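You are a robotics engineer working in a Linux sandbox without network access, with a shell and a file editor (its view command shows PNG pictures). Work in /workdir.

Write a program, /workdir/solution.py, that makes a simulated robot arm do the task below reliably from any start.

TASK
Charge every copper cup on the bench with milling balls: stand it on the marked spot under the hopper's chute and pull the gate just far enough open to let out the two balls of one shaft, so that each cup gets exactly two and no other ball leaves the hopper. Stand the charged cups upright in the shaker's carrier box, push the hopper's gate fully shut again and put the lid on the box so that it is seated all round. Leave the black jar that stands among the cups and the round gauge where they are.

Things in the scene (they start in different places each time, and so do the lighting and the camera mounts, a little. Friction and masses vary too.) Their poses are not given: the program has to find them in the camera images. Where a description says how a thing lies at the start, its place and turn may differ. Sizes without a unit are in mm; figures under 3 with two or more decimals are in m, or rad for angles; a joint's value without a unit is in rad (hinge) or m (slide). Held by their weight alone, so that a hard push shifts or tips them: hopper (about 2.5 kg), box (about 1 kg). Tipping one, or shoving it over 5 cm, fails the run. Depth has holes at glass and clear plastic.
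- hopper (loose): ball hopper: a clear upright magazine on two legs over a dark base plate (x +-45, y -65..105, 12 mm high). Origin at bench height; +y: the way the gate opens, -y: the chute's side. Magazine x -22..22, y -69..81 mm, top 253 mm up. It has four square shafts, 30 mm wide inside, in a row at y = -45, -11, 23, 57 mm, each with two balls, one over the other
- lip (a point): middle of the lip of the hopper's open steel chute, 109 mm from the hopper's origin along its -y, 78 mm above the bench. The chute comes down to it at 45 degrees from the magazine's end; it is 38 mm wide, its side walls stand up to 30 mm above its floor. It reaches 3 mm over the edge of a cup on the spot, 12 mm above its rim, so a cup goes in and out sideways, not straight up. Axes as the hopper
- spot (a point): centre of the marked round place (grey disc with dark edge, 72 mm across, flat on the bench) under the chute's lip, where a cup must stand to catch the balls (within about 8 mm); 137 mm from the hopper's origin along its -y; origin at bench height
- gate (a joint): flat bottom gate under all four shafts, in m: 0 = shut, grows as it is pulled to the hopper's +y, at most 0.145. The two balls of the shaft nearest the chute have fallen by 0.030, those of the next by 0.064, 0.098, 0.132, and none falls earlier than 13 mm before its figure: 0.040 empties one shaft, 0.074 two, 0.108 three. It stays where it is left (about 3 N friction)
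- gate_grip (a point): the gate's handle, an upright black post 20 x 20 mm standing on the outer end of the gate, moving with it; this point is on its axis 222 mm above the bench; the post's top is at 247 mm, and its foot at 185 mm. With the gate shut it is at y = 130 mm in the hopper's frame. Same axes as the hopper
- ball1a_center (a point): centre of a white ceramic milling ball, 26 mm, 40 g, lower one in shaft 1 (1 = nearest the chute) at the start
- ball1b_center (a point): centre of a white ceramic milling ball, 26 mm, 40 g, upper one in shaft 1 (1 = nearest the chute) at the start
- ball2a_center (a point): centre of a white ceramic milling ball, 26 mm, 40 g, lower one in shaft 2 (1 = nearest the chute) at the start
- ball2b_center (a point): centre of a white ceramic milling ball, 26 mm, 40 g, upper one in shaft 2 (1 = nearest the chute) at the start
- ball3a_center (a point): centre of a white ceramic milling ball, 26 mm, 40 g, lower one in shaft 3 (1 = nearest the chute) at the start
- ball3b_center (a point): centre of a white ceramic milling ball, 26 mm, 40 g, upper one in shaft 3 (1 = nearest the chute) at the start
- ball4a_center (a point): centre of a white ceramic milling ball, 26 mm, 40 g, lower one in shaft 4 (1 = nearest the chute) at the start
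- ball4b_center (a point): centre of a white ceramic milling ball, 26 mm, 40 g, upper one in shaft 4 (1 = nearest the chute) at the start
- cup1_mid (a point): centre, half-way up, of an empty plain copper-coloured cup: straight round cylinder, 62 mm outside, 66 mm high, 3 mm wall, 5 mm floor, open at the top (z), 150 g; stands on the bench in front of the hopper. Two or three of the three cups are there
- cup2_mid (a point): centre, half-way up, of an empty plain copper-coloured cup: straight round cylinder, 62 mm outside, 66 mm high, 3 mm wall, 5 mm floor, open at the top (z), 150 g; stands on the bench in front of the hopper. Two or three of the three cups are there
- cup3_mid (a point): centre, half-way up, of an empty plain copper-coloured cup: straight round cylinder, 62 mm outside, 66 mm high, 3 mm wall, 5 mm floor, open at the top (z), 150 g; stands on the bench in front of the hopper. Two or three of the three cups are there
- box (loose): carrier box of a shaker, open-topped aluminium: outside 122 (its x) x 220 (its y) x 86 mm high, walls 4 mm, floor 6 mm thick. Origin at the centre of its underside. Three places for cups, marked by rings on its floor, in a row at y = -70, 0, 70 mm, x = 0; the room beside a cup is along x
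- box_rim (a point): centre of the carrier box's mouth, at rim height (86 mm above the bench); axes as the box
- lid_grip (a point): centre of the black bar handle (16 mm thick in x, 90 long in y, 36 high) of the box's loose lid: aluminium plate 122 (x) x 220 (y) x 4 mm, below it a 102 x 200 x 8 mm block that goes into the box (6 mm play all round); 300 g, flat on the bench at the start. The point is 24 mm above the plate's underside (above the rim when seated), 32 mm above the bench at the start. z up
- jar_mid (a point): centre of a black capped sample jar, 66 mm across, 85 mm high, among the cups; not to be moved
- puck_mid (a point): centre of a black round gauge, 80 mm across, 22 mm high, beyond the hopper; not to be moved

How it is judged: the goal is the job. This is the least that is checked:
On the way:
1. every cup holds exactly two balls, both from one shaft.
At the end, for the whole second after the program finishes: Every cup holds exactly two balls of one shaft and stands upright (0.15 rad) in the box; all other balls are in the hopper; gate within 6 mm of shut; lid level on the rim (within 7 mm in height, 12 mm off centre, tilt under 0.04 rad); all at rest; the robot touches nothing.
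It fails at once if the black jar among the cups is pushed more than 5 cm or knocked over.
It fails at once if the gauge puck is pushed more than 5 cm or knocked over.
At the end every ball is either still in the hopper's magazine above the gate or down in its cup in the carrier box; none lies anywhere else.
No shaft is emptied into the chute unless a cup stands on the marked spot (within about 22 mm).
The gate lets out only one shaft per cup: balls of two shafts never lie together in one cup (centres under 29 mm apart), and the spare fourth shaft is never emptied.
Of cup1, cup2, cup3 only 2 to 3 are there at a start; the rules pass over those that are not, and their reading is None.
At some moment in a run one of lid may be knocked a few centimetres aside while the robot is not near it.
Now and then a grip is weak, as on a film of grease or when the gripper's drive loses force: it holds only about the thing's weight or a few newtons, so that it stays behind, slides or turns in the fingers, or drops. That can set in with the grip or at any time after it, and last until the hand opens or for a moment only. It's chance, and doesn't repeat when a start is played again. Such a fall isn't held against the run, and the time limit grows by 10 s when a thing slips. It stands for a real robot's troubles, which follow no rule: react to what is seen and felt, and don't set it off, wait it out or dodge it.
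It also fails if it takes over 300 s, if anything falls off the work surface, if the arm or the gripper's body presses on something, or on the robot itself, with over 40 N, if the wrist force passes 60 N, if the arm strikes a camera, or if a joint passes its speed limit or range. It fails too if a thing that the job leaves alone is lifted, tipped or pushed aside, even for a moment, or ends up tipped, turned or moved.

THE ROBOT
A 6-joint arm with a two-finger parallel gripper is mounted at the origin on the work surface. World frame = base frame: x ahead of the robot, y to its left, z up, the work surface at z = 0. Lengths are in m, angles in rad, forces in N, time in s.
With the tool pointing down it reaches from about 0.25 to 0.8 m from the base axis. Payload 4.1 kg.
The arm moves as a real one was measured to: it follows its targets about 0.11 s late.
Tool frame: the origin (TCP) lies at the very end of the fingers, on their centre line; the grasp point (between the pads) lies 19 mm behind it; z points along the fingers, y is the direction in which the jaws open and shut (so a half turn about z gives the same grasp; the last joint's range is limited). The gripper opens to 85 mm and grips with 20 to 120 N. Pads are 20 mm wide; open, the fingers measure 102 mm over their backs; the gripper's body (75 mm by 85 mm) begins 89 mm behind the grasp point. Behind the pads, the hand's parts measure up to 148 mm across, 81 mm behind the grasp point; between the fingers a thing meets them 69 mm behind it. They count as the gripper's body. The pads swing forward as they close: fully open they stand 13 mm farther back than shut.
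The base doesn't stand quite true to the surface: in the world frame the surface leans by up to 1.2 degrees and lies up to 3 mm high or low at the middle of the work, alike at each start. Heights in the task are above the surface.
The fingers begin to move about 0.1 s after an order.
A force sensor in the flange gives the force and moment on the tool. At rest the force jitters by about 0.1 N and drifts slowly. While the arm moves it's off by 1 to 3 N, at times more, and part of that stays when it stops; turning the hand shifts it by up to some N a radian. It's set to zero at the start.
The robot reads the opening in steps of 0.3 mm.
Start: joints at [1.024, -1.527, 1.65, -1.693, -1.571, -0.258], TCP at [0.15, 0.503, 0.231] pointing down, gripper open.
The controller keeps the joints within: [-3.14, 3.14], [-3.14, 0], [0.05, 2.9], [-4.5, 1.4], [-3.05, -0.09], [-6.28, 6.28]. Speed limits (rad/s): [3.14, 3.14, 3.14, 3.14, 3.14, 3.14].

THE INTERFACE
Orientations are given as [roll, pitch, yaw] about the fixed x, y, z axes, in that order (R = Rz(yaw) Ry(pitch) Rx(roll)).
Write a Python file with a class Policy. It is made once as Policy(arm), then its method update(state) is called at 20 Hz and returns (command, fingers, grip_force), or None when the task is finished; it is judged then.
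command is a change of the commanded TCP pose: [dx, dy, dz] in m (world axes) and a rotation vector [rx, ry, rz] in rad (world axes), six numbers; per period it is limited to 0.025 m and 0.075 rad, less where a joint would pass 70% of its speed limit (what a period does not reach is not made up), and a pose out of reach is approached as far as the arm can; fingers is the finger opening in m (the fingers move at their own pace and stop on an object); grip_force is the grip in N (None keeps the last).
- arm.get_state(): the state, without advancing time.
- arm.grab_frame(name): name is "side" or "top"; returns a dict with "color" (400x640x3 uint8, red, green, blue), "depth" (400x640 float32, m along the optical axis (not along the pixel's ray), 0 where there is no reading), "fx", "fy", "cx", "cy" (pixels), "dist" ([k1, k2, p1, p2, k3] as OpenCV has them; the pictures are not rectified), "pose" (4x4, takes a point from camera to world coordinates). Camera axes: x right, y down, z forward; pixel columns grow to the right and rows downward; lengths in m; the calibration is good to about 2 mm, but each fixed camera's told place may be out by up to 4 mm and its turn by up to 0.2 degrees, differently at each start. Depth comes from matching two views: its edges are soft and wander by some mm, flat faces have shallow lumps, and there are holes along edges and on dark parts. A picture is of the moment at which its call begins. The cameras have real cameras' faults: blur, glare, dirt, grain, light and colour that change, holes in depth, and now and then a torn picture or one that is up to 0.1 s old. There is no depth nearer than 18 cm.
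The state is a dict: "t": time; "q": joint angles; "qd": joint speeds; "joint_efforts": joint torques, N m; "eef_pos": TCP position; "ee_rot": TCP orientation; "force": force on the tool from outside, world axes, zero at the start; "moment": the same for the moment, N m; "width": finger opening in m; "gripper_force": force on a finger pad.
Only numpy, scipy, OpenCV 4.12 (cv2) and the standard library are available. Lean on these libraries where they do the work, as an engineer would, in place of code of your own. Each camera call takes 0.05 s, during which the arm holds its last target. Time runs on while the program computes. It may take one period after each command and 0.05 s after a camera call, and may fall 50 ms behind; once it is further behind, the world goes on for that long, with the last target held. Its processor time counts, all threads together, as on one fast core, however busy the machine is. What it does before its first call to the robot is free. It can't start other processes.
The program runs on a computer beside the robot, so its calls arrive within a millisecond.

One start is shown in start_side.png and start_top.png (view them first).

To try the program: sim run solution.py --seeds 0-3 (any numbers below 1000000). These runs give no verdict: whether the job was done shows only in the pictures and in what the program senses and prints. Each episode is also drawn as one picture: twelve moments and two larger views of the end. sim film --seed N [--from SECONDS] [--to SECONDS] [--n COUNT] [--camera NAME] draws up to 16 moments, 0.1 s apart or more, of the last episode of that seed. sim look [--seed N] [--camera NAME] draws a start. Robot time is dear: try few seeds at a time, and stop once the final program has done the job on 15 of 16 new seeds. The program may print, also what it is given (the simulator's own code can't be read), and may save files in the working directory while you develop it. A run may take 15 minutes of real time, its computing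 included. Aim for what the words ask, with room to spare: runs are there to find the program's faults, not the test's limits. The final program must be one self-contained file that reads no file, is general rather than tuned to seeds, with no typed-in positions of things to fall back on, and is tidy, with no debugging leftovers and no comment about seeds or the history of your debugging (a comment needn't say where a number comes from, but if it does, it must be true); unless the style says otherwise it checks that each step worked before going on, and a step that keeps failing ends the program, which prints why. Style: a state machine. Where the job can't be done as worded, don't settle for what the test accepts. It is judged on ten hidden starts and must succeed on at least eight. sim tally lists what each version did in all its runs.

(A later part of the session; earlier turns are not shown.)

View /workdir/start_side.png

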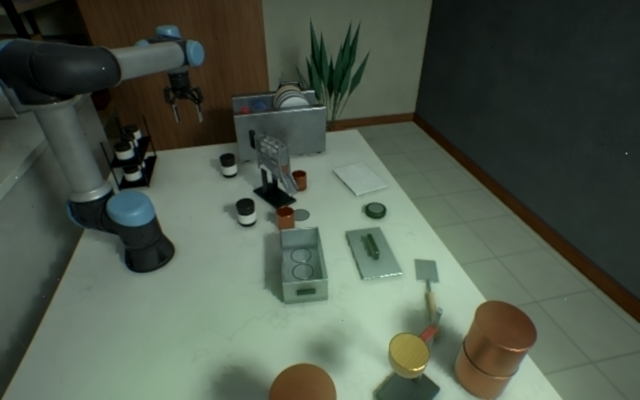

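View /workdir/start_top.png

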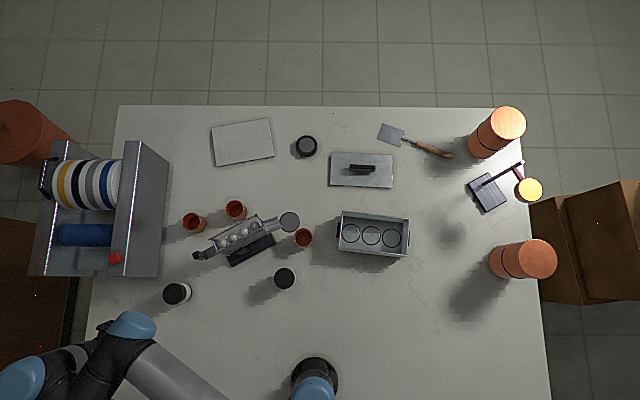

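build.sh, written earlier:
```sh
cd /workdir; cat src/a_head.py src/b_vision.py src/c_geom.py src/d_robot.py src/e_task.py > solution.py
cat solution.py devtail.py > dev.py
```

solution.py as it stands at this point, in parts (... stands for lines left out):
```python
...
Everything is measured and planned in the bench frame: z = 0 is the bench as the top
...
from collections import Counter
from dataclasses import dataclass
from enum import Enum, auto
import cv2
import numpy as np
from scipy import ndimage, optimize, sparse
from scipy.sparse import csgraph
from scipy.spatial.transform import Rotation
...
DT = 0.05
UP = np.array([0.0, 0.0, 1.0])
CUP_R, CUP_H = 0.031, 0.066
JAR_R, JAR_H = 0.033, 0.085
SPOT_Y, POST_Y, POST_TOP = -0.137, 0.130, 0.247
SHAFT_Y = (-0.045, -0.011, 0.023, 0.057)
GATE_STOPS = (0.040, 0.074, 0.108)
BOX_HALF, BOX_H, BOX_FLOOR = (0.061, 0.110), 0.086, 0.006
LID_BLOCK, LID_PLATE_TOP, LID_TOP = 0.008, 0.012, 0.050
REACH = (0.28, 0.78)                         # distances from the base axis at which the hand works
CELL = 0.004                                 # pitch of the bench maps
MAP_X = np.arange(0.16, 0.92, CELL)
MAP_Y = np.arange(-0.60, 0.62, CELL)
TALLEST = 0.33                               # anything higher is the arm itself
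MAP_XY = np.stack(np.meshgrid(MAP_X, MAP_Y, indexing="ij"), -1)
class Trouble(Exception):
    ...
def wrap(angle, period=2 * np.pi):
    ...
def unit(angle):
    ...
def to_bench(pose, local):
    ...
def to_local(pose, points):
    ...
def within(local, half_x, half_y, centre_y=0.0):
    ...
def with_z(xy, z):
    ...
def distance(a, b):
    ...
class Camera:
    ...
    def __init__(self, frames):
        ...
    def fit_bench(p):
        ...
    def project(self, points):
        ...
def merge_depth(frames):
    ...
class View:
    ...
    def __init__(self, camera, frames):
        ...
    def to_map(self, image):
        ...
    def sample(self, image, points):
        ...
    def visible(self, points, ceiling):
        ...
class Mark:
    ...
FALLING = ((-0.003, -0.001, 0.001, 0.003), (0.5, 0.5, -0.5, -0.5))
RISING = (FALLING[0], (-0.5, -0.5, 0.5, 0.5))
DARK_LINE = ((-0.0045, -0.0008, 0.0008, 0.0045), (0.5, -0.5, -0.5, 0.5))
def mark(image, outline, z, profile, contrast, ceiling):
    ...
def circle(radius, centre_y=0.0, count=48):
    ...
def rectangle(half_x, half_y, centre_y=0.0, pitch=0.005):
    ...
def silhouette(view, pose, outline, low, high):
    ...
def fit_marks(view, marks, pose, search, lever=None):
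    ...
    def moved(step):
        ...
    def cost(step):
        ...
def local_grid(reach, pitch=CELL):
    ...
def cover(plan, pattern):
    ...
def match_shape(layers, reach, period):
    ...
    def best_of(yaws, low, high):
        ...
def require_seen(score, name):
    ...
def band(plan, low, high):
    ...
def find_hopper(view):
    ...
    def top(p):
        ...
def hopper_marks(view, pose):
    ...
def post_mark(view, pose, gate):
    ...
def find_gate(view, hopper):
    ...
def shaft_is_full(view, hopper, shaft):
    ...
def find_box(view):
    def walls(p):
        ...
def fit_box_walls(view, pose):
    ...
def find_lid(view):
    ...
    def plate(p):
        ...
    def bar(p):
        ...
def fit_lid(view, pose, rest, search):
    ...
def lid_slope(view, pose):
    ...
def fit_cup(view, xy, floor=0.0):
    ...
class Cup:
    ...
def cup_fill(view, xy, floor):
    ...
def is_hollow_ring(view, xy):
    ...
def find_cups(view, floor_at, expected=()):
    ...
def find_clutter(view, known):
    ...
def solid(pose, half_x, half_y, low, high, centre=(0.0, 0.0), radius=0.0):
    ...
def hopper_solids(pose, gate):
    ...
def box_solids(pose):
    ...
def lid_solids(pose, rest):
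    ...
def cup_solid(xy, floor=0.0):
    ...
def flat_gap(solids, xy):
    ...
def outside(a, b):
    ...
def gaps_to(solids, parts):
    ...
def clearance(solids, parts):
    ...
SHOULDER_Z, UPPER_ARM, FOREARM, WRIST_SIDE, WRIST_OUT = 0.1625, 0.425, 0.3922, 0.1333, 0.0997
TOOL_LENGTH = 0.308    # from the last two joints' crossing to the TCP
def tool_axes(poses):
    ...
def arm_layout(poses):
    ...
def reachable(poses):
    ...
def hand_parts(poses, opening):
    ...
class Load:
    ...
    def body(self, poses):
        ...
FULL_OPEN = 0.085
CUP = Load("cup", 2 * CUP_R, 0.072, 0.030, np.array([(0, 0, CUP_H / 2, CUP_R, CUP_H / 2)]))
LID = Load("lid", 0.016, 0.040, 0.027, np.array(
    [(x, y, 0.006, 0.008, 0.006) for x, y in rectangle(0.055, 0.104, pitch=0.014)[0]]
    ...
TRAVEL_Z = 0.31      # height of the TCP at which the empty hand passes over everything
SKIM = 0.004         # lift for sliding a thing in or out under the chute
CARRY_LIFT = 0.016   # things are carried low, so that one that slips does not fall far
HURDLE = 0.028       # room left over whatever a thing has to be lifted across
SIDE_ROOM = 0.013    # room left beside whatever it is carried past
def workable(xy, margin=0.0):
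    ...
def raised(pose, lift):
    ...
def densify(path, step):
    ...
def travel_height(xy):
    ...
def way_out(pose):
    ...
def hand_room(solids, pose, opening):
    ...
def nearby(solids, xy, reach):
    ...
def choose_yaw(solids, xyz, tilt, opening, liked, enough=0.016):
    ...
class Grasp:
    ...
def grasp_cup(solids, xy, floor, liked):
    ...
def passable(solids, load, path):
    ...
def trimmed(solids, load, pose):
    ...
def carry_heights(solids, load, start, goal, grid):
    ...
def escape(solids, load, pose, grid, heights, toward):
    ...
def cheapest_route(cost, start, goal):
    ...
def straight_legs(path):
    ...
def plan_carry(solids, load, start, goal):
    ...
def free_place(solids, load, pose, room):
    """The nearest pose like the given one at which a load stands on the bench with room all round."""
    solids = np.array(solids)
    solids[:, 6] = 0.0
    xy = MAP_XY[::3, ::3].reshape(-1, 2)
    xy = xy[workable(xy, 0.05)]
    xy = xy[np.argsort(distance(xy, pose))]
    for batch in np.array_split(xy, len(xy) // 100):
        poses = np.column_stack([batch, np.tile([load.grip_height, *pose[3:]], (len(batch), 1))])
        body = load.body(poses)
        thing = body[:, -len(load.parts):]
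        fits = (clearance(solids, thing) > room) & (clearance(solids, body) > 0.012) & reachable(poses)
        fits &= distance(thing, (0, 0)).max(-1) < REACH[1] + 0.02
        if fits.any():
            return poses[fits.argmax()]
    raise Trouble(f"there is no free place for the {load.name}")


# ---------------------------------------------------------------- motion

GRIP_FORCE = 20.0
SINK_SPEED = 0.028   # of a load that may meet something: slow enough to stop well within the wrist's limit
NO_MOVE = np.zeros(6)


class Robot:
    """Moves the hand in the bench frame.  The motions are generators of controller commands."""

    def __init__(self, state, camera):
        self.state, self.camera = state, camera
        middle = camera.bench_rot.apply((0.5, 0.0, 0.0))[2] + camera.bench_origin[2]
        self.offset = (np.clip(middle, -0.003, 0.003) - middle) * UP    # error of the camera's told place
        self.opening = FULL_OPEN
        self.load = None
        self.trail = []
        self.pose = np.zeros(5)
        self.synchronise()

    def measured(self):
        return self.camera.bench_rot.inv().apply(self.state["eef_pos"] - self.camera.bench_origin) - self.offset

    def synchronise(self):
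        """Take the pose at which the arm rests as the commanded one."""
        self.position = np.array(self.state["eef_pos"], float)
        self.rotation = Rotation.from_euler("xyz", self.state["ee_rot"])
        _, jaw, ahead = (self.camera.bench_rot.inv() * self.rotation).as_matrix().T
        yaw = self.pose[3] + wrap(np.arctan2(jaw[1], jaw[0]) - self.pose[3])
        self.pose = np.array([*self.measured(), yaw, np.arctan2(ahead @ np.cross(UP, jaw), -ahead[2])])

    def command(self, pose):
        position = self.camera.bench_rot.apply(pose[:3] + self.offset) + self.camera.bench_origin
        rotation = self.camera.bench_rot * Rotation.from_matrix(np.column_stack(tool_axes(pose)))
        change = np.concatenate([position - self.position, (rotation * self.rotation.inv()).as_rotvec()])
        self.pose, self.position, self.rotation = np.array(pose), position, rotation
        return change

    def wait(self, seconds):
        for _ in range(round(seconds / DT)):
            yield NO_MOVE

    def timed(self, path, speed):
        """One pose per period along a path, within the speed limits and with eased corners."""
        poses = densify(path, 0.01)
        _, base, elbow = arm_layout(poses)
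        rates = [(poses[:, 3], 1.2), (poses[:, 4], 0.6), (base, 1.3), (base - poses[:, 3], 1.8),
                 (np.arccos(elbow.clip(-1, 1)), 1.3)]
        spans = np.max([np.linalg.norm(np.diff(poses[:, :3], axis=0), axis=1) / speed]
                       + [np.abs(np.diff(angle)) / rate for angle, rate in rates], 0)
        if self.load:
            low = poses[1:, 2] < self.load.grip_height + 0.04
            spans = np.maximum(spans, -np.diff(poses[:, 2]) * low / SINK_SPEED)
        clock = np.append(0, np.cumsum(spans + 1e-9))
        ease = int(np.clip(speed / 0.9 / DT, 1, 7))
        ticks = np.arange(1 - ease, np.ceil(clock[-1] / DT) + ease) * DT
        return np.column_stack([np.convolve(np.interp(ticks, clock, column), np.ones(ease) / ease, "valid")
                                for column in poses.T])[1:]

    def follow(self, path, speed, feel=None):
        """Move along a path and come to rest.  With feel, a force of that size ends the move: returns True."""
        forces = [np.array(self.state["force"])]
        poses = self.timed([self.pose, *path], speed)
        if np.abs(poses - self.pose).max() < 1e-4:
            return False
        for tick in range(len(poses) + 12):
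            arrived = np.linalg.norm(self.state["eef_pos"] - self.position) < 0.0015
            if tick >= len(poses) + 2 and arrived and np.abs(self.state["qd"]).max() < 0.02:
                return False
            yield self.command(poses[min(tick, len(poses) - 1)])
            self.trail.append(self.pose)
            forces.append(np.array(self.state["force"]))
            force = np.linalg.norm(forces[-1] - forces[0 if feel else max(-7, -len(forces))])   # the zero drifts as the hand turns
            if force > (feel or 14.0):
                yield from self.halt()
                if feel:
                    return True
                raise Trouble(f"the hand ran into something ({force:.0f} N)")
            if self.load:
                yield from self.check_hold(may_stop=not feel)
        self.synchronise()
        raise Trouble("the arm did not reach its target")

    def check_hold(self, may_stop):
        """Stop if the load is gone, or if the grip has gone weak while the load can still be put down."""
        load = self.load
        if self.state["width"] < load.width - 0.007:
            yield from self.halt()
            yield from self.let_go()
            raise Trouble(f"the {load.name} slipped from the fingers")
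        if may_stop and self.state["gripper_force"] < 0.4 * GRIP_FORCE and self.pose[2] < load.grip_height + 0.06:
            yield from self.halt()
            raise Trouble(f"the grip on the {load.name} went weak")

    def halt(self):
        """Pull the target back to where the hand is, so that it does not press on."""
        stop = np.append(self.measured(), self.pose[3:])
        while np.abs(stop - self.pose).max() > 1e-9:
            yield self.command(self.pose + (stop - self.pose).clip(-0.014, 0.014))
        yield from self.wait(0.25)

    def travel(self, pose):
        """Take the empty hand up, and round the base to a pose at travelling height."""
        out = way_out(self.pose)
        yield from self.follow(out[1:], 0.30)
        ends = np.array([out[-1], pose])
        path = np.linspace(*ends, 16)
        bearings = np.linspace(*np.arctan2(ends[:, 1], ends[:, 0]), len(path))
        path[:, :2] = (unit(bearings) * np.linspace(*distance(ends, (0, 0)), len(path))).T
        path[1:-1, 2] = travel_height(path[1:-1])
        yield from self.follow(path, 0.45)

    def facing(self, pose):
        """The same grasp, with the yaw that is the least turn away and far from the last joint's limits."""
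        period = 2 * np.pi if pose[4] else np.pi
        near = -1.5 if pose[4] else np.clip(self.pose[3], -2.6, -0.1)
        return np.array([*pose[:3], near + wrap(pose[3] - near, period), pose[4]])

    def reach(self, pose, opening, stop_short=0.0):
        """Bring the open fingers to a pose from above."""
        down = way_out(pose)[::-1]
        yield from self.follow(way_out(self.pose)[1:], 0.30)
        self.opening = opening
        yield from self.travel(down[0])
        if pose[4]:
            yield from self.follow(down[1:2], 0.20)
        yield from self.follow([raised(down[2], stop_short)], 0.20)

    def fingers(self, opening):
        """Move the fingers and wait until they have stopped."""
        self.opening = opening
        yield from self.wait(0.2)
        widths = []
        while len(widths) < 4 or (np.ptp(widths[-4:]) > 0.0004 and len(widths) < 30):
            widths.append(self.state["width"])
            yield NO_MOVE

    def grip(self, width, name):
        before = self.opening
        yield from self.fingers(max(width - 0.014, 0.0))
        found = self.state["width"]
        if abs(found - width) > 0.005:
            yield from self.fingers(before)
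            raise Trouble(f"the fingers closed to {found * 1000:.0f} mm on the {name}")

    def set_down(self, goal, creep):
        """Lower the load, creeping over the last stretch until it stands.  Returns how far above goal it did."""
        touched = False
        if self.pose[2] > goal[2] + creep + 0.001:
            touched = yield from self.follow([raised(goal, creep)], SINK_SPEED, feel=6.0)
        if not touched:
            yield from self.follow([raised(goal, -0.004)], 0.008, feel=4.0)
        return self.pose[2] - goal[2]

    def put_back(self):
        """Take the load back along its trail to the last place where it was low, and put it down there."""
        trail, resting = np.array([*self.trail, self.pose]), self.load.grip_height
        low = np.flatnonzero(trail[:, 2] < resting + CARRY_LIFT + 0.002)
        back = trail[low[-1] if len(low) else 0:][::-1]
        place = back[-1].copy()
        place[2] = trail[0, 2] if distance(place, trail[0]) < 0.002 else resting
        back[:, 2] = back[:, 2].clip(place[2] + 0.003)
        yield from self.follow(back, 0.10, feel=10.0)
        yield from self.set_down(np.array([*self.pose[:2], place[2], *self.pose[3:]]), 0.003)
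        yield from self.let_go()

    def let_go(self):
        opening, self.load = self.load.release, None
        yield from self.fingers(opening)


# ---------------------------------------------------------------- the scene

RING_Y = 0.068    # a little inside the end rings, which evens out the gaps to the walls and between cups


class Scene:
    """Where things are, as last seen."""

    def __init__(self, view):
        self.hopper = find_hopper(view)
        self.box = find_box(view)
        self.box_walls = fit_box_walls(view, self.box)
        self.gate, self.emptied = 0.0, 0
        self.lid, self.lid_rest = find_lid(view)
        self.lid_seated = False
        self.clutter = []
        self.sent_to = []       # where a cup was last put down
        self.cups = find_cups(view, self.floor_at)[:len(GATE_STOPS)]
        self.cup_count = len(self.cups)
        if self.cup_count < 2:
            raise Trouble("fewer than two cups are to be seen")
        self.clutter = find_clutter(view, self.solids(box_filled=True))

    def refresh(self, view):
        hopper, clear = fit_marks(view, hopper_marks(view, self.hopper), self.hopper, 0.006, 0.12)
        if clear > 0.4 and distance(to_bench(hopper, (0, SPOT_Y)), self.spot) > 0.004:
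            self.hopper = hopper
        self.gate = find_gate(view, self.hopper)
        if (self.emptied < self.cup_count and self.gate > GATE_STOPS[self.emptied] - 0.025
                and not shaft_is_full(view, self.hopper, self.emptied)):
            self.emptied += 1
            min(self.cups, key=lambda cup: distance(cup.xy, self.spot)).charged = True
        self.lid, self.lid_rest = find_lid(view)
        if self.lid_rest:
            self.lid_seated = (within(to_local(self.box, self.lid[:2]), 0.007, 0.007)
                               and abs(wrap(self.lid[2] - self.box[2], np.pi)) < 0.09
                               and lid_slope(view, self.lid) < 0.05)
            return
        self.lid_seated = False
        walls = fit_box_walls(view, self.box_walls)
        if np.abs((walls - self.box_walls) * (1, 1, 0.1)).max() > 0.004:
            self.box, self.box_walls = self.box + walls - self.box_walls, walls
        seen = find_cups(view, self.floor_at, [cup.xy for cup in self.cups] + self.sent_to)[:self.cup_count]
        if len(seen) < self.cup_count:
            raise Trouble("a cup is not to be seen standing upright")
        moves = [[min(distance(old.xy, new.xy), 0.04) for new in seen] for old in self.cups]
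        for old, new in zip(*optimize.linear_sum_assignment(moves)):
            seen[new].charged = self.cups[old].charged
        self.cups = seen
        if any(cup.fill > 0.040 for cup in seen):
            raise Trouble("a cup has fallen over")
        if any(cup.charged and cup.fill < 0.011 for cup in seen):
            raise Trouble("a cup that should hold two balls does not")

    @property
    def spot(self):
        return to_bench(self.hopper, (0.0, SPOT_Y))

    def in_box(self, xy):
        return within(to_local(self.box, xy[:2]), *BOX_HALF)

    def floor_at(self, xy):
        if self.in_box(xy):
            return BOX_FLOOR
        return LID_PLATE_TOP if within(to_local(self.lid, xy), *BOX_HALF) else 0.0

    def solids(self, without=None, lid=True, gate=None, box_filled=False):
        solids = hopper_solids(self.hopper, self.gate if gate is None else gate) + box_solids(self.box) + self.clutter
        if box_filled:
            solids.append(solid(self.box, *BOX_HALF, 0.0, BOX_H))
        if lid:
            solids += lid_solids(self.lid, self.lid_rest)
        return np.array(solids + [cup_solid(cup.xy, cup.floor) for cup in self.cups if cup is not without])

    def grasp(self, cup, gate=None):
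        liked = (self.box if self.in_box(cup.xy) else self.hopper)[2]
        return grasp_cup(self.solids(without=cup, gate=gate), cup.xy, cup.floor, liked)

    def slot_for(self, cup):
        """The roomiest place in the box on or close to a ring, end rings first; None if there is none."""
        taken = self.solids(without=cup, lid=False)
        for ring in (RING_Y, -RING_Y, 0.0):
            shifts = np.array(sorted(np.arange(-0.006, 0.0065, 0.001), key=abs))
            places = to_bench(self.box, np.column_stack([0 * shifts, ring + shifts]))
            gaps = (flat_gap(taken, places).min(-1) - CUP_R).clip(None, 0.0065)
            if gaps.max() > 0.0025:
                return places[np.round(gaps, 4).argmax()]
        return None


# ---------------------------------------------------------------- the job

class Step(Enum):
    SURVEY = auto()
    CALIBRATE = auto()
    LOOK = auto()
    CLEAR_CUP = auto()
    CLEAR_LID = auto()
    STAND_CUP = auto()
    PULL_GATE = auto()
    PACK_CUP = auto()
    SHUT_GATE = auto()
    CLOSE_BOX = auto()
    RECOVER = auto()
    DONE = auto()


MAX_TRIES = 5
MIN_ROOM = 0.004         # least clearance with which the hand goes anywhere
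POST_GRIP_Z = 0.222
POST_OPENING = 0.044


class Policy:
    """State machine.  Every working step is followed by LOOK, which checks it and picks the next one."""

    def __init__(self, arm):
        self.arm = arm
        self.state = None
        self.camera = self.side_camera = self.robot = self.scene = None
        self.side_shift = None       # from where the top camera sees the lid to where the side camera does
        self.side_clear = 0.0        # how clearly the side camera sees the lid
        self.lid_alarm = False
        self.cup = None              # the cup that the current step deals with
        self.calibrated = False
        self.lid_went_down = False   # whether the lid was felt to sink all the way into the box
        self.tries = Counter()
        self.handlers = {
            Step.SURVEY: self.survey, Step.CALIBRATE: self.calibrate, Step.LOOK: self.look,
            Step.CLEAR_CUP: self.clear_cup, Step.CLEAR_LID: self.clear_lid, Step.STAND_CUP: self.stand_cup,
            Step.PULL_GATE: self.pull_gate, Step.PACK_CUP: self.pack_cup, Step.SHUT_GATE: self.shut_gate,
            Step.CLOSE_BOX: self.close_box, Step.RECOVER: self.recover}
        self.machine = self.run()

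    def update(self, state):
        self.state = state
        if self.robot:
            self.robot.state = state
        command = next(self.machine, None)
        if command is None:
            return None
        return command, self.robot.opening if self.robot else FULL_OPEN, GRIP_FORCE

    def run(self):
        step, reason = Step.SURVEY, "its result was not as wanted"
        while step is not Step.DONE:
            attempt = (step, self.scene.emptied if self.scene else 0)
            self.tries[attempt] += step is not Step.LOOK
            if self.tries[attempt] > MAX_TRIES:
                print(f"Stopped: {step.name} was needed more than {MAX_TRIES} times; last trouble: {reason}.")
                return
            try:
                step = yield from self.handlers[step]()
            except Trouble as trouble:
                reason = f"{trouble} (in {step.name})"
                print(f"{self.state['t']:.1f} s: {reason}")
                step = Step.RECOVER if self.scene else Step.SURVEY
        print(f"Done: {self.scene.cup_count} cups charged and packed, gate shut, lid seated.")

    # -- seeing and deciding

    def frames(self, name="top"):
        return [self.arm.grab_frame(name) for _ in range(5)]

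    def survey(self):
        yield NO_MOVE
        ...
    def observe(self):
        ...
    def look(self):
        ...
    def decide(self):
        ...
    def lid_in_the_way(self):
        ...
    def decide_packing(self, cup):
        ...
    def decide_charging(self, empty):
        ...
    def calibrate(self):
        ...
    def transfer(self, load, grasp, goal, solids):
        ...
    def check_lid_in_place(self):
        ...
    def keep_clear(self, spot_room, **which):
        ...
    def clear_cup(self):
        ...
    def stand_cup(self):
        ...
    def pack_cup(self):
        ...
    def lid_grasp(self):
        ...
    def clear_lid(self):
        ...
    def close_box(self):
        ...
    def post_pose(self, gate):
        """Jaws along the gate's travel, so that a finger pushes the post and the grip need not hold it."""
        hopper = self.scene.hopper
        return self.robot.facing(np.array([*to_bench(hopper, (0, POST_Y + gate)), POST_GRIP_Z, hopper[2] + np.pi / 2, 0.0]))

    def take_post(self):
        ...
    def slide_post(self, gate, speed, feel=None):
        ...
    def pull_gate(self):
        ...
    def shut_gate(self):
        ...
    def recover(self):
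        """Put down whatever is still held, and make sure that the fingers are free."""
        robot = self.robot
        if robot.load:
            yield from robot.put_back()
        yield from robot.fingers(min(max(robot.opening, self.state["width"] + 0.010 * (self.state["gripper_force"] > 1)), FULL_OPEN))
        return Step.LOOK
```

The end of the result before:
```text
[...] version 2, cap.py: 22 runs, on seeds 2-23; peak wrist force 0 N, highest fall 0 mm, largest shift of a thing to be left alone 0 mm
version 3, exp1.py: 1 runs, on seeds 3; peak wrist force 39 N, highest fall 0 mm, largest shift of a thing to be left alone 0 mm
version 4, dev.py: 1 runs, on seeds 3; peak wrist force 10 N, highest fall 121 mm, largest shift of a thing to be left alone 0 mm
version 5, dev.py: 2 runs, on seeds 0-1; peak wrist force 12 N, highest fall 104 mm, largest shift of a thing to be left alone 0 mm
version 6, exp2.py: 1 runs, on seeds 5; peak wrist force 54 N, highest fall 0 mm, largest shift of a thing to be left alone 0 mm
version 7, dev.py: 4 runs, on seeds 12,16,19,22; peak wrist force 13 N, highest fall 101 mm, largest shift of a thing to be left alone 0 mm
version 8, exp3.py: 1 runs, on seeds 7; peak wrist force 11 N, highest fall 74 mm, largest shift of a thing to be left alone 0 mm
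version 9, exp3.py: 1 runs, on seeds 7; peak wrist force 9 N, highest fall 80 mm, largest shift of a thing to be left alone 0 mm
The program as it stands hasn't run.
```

```bash
cd /workdir && cat ed.py && python - <<'E'
from ed import ed
ed('d_robot.py',("""            force = np.linalg.norm(forces[-1] - forces[0 if feel else max(-7, -len(forces))])   # the zero drifts as the hand turns
""","""            zero = forces[0] if feel else forces[-7:][0]    # on long moves the sensor's zero drifts
            force = np.linalg.norm(forces[-1] - zero)
"""))
ed('e_task.py',("""        return self.robot.facing(np.array([*to_bench(hopper, (0, POST_Y + gate)), POST_GRIP_Z, hopper[2] + np.pi / 2, 0.0]))
""","""        xy = to_bench(hopper, (0, POST_Y + gate))
        return self.robot.facing(np.array([*xy, POST_GRIP_Z, hopper[2] + np.pi / 2, 0.0]))
"""),
("""        yield from robot.fingers(min(max(robot.opening, self.state["width"] + 0.010 * (self.state["gripper_force"] > 1)), FULL_OPEN))
""","""        if self.state["gripper_force"] > 1.0:
            yield from robot.fingers(min(self.state["width"] + 0.012, FULL_OPEN))
"""),
("""        step, reason = Step.SURVEY, "its result was not as wanted"
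""","""        step, troubles = Step.SURVEY, {}
"""),
("""                print(f"Stopped: {step.name} was needed more than {MAX_TRIES} times; last trouble: {reason}.")
""","""                reason = troubles.get(attempt, "it did not have the wanted result")
                print(f"Stopped: {step.name} was needed more than {MAX_TRIES} times: {reason}.")
"""),
("""                reason = f"{trouble} (in {step.name})"
                print(f"{self.state['t']:.1f} s: {reason}")
                step = Step.RECOVER if self.scene else Step.SURVEY
""","""                print(f"{self.state['t']:.1f} s, {step.name}: {trouble}")
                step = Step.RECOVER if self.scene else Step.SURVEY
                troubles[attempt] = troubles[step, self.shafts_emptied()] = trouble
"""),
("""            attempt = (step, self.scene.emptied if self.scene else 0)
""","""            attempt = (step, self.shafts_emptied())
"""),
("""    # -- seeing and deciding
""","""    def shafts_emptied(self):
        return self.scene.emptied if self.scene else 0

    # -- seeing and deciding
"""))
E
bash build.sh; awk 'length>120{print FILENAME": "FNR": "length}' solution.py
python - <<'E'
import ast,re,collections
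src=open('/workdir/solution.py').read()
t=ast.parse(src)
names=set()
for n in ast.walk(t):
    if isinstance(n,(ast.FunctionDef,ast.ClassDef)): names.add(n.name)
    if isinstance(n,ast.Name) and isinstance(n.ctx,ast.Store): names.add(n.id)
    if isinstance(n,ast.Attribute) and isinstance(n.ctx,ast.Store): names.add(n.attr)
    if isinstance(n,ast.alias): names.add(n.asname or n.name)
    if isinstance(n,ast.arg): names.add(n.arg)
for n in sorted(names):
    if len(re.findall(r'\b'+re.escape(n)+r'\b',src))<2: print('unused',n)
E
cat devtail.py; sim --help
```

```text
def ed(f,*pairs):
    f='/workdir/src/'+f; s=open(f).read()
    for a,b in pairs:
        assert a in s,(f,a); s=s.replace(a,b)
    open(f,'w').write(s)
unused Policy
unused update


import pickle, os, time
np.set_printoptions(precision=4, suppress=True, linewidth=200)
_P = Policy
class Policy(_P):
    def __init__(s, arm):
        super().__init__(arm); s.log=[]; s.looks=[]; s.cur=None; s.name='/workdir/runs/r%d.pkl'%time.time_ns(); s.fm=0
        for k,h in list(s.handlers.items()): s.handlers[k]=s.wrap(k,h)
    def wrap(s,k,h):
        def g():
            s.cur=k.name; s.fm=0; t0=s.state['t']
            try:
                r=yield from h()
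            finally:
                sc=s.scene
                m='%5.1f %-9s %4.1fs F%.0f'%(t0,k.name,s.state['t']-t0,s.fm)
                if sc and k.name in('LOOK','SURVEY','CALIBRATE'):
                    m+=' gate %.1f em %d '%(sc.gate*1e3,sc.emptied)+' '.join(('B' if sc.in_box(c.xy) else 'S')+str(np.round(1e3*(to_local(sc.box,c.xy) if sc.in_box(c.xy) else to_local(sc.hopper,c.xy)-(0,SPOT_Y)),1))+'f%.0f%s'%(c.fill*1e3,'*'*c.charged) for c in sc.cups)+' lid'+str(np.round(1e3*to_local(sc.box,sc.lid[:2]),1))+'%.3f r%.3f'%(wrap(sc.lid[2]-sc.box[2],np.pi),sc.lid_rest)
                    if k.name=='CALIBRATE': m+=' off'+str(s.robot.offset*1e3)
                elif s.robot is not None: m+=' early %s'%getattr(s.robot,'early',''); s.robot.early=''
                print(m); s.dump()
            return r
        return g
    def dump(s):
        pickle.dump(dict(log=s.log),open(s.name,'wb'))
    def frames(s,name='top'):
        f=super().frames(name); n=len(s.looks); s.looks.append(1)
        if n==0: print(s.name)
        pickle.dump((s.state,s.cur,f),open(s.name[:-4]+'_%02d.%s'%(n,'fr' if name=='top' else 'sd'),'wb')); return f
    def update(s, st):
        s.fm=max(s.fm,np.linalg.norm(st['force']))
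        r=super().update(st)
        if s.robot: s.log.append((st['t'],s.cur,s.robot.pose.copy(),s.robot.measured(),st['force'],st['moment'],st['width'],st['gripper_force'],s.robot.load and s.robot.load.name,st['q']))
        return r
_sd=Robot.set_down
def _sd2(s,g,c):
    e=yield from _sd(s,g,c); s.early='%.1f'%(e*1e3); return e
Robot.set_down=_sd2
usage: sim [-h] {run,look,film,tally} ...

positional arguments:
  {run,look,film,tally}

options:
  -h, --help            show this help message and exit
```

```bash
cd /workdir && python - <<'E'
from ed import ed
ed('e_task.py',("""        if self.state["gripper_force"] > 1.0:
""","""        if robot.opening < self.state["width"] - 0.003:
"""))
E
bash build.sh; md5sum solution.py; sim run solution.py --seeds 100-103
```

```text
5caacadfd320f51c3aed3ca34d2e783d  solution.py
seed 100: ran (119.26 s, 7.26 s of it while the program computed)
  peaks (forces smoothed over 0.04 s; joint_speed as a share of its limit): {'wrist_N': 9.33, 'joint_speed': 0.57}
  printed:
    Done: 2 cups charged and packed, gate shut, lid seated.
seed 101: ran (120.67 s, 6.97 s of it while the program computed)
  peaks (forces smoothed over 0.04 s; joint_speed as a share of its limit): {'wrist_N': 7.63, 'joint_speed': 0.57}
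  printed:
    Done: 2 cups charged and packed, gate shut, lid seated.
seed 102: ran (143.5 s, 8.55 s of it while the program computed)
  peaks (forces smoothed over 0.04 s; joint_speed as a share of its limit): {'wrist_N': 9.88, 'joint_speed': 0.57}
  printed:
    83.5 s, PACK_CUP: the grip on the cup went weak
    122.1 s, CLOSE_BOX: the grip on the lid went weak
    Done: 2 cups charged and packed, gate shut, lid seated.
seed 103: ran (127.95 s, 8.15 s of it while the program computed)
  peaks (forces smoothed over 0.04 s; joint_speed as a share of its limit): {'wrist_N': 11.07, 'joint_speed': 0.49}
  printed:
    Done: 2 cups charged and packed, gate shut, lid seated.
seed 100 drawn, picture: /workdir/pics/film_39_100.png
seed 101 drawn, picture: /workdir/pics/film_39_101.png
seed 102 drawn, picture: /workdir/pics/film_39_102.png
seed 103 drawn, picture: /workdir/pics/film_39_103.png
4 run
```

View /workdir/pics/film_39_100.png

View /workdir/pics/film_39_101.png

View /workdir/pics/film_39_102.png

View /workdir/pics/film_39_103.png

```bash
cd /workdir && sim film --help; sim tally | tail -2
```

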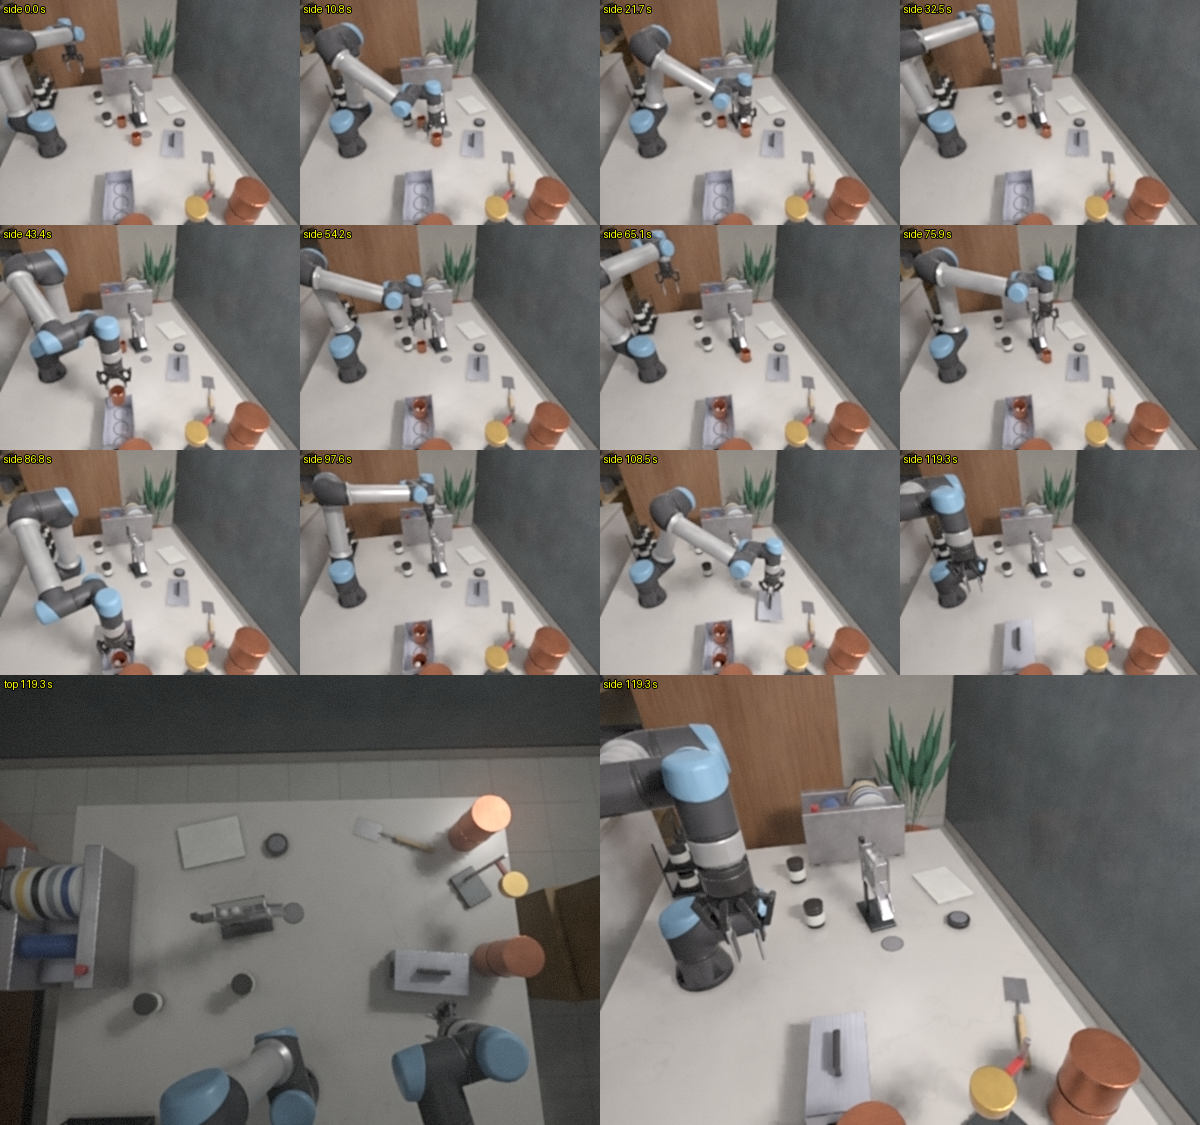

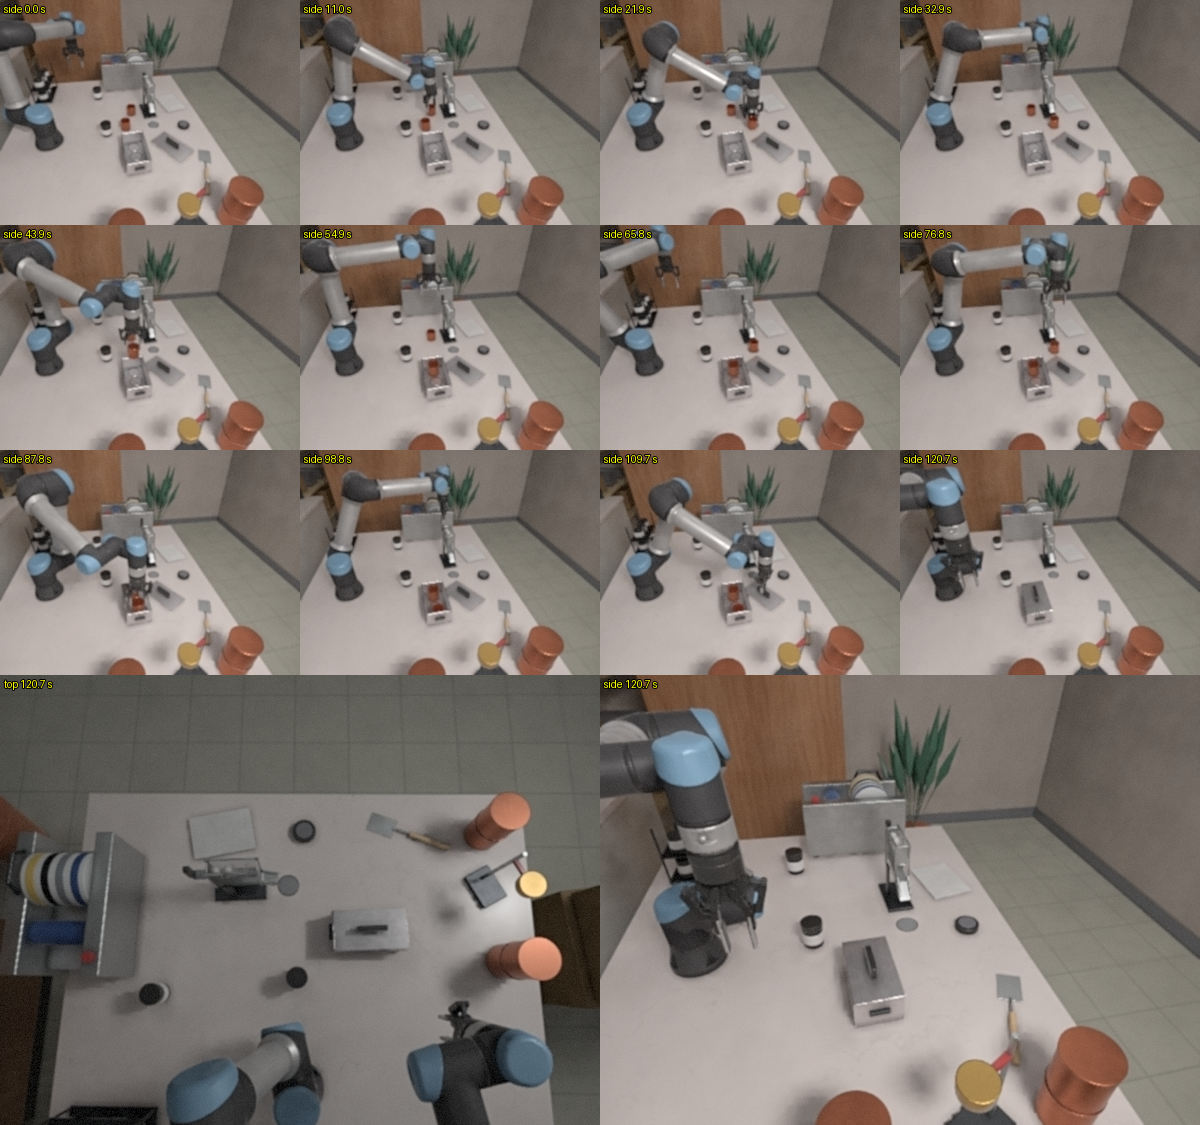

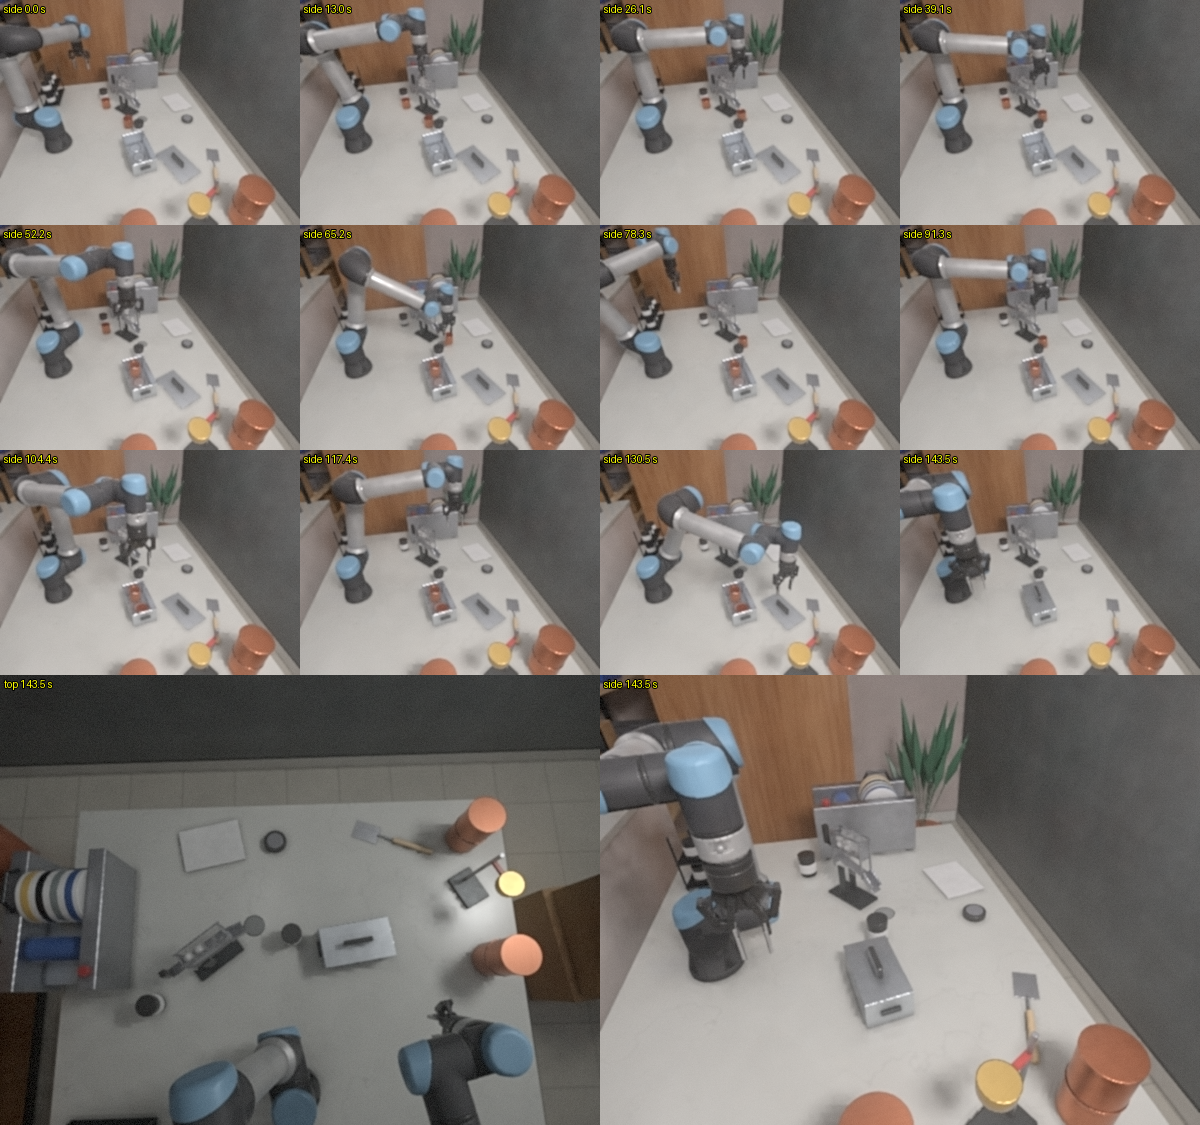

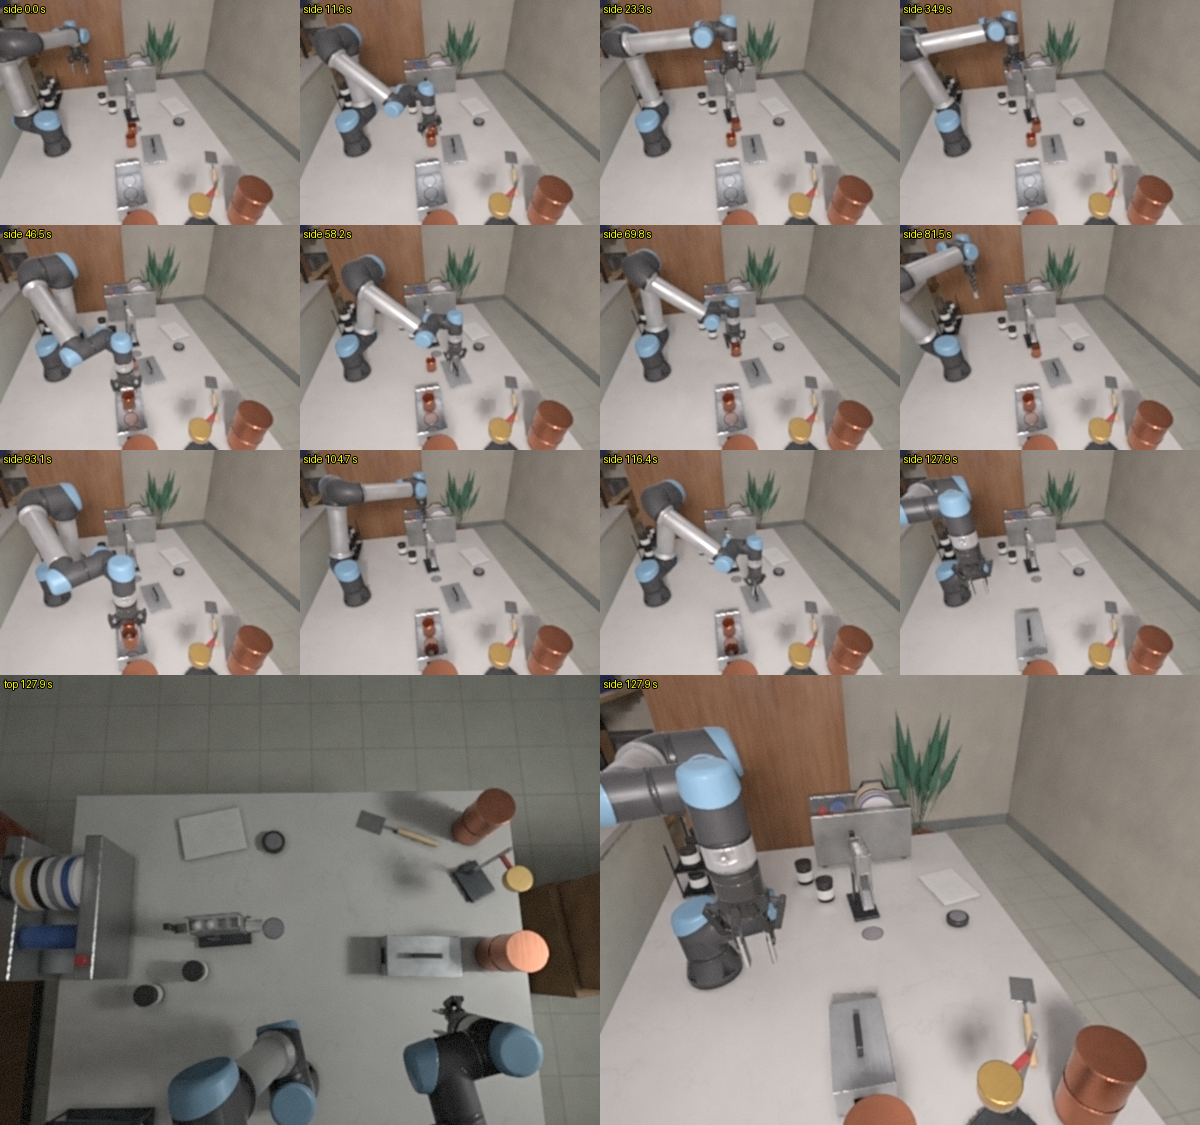

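```text
usage: sim film [-h] [--seed SEED] [--from START] [--to STOP] [--n N]
                [--camera CAMERA]

options:
  -h, --help       show this help message and exit
  --seed SEED
  --from START
  --to STOP
  --n N
  --camera CAMERA
version 9, exp3.py: 1 runs, on seeds 7; peak wrist force 9 N, highest fall 80 mm, largest shift of a thing to be left alone 0 mm
version 10, solution.py as it stands: 4 runs, on seeds 100-103; peak wrist force 11 N, highest fall 79 mm, largest shift of a thing to be left alone 0 mm
```

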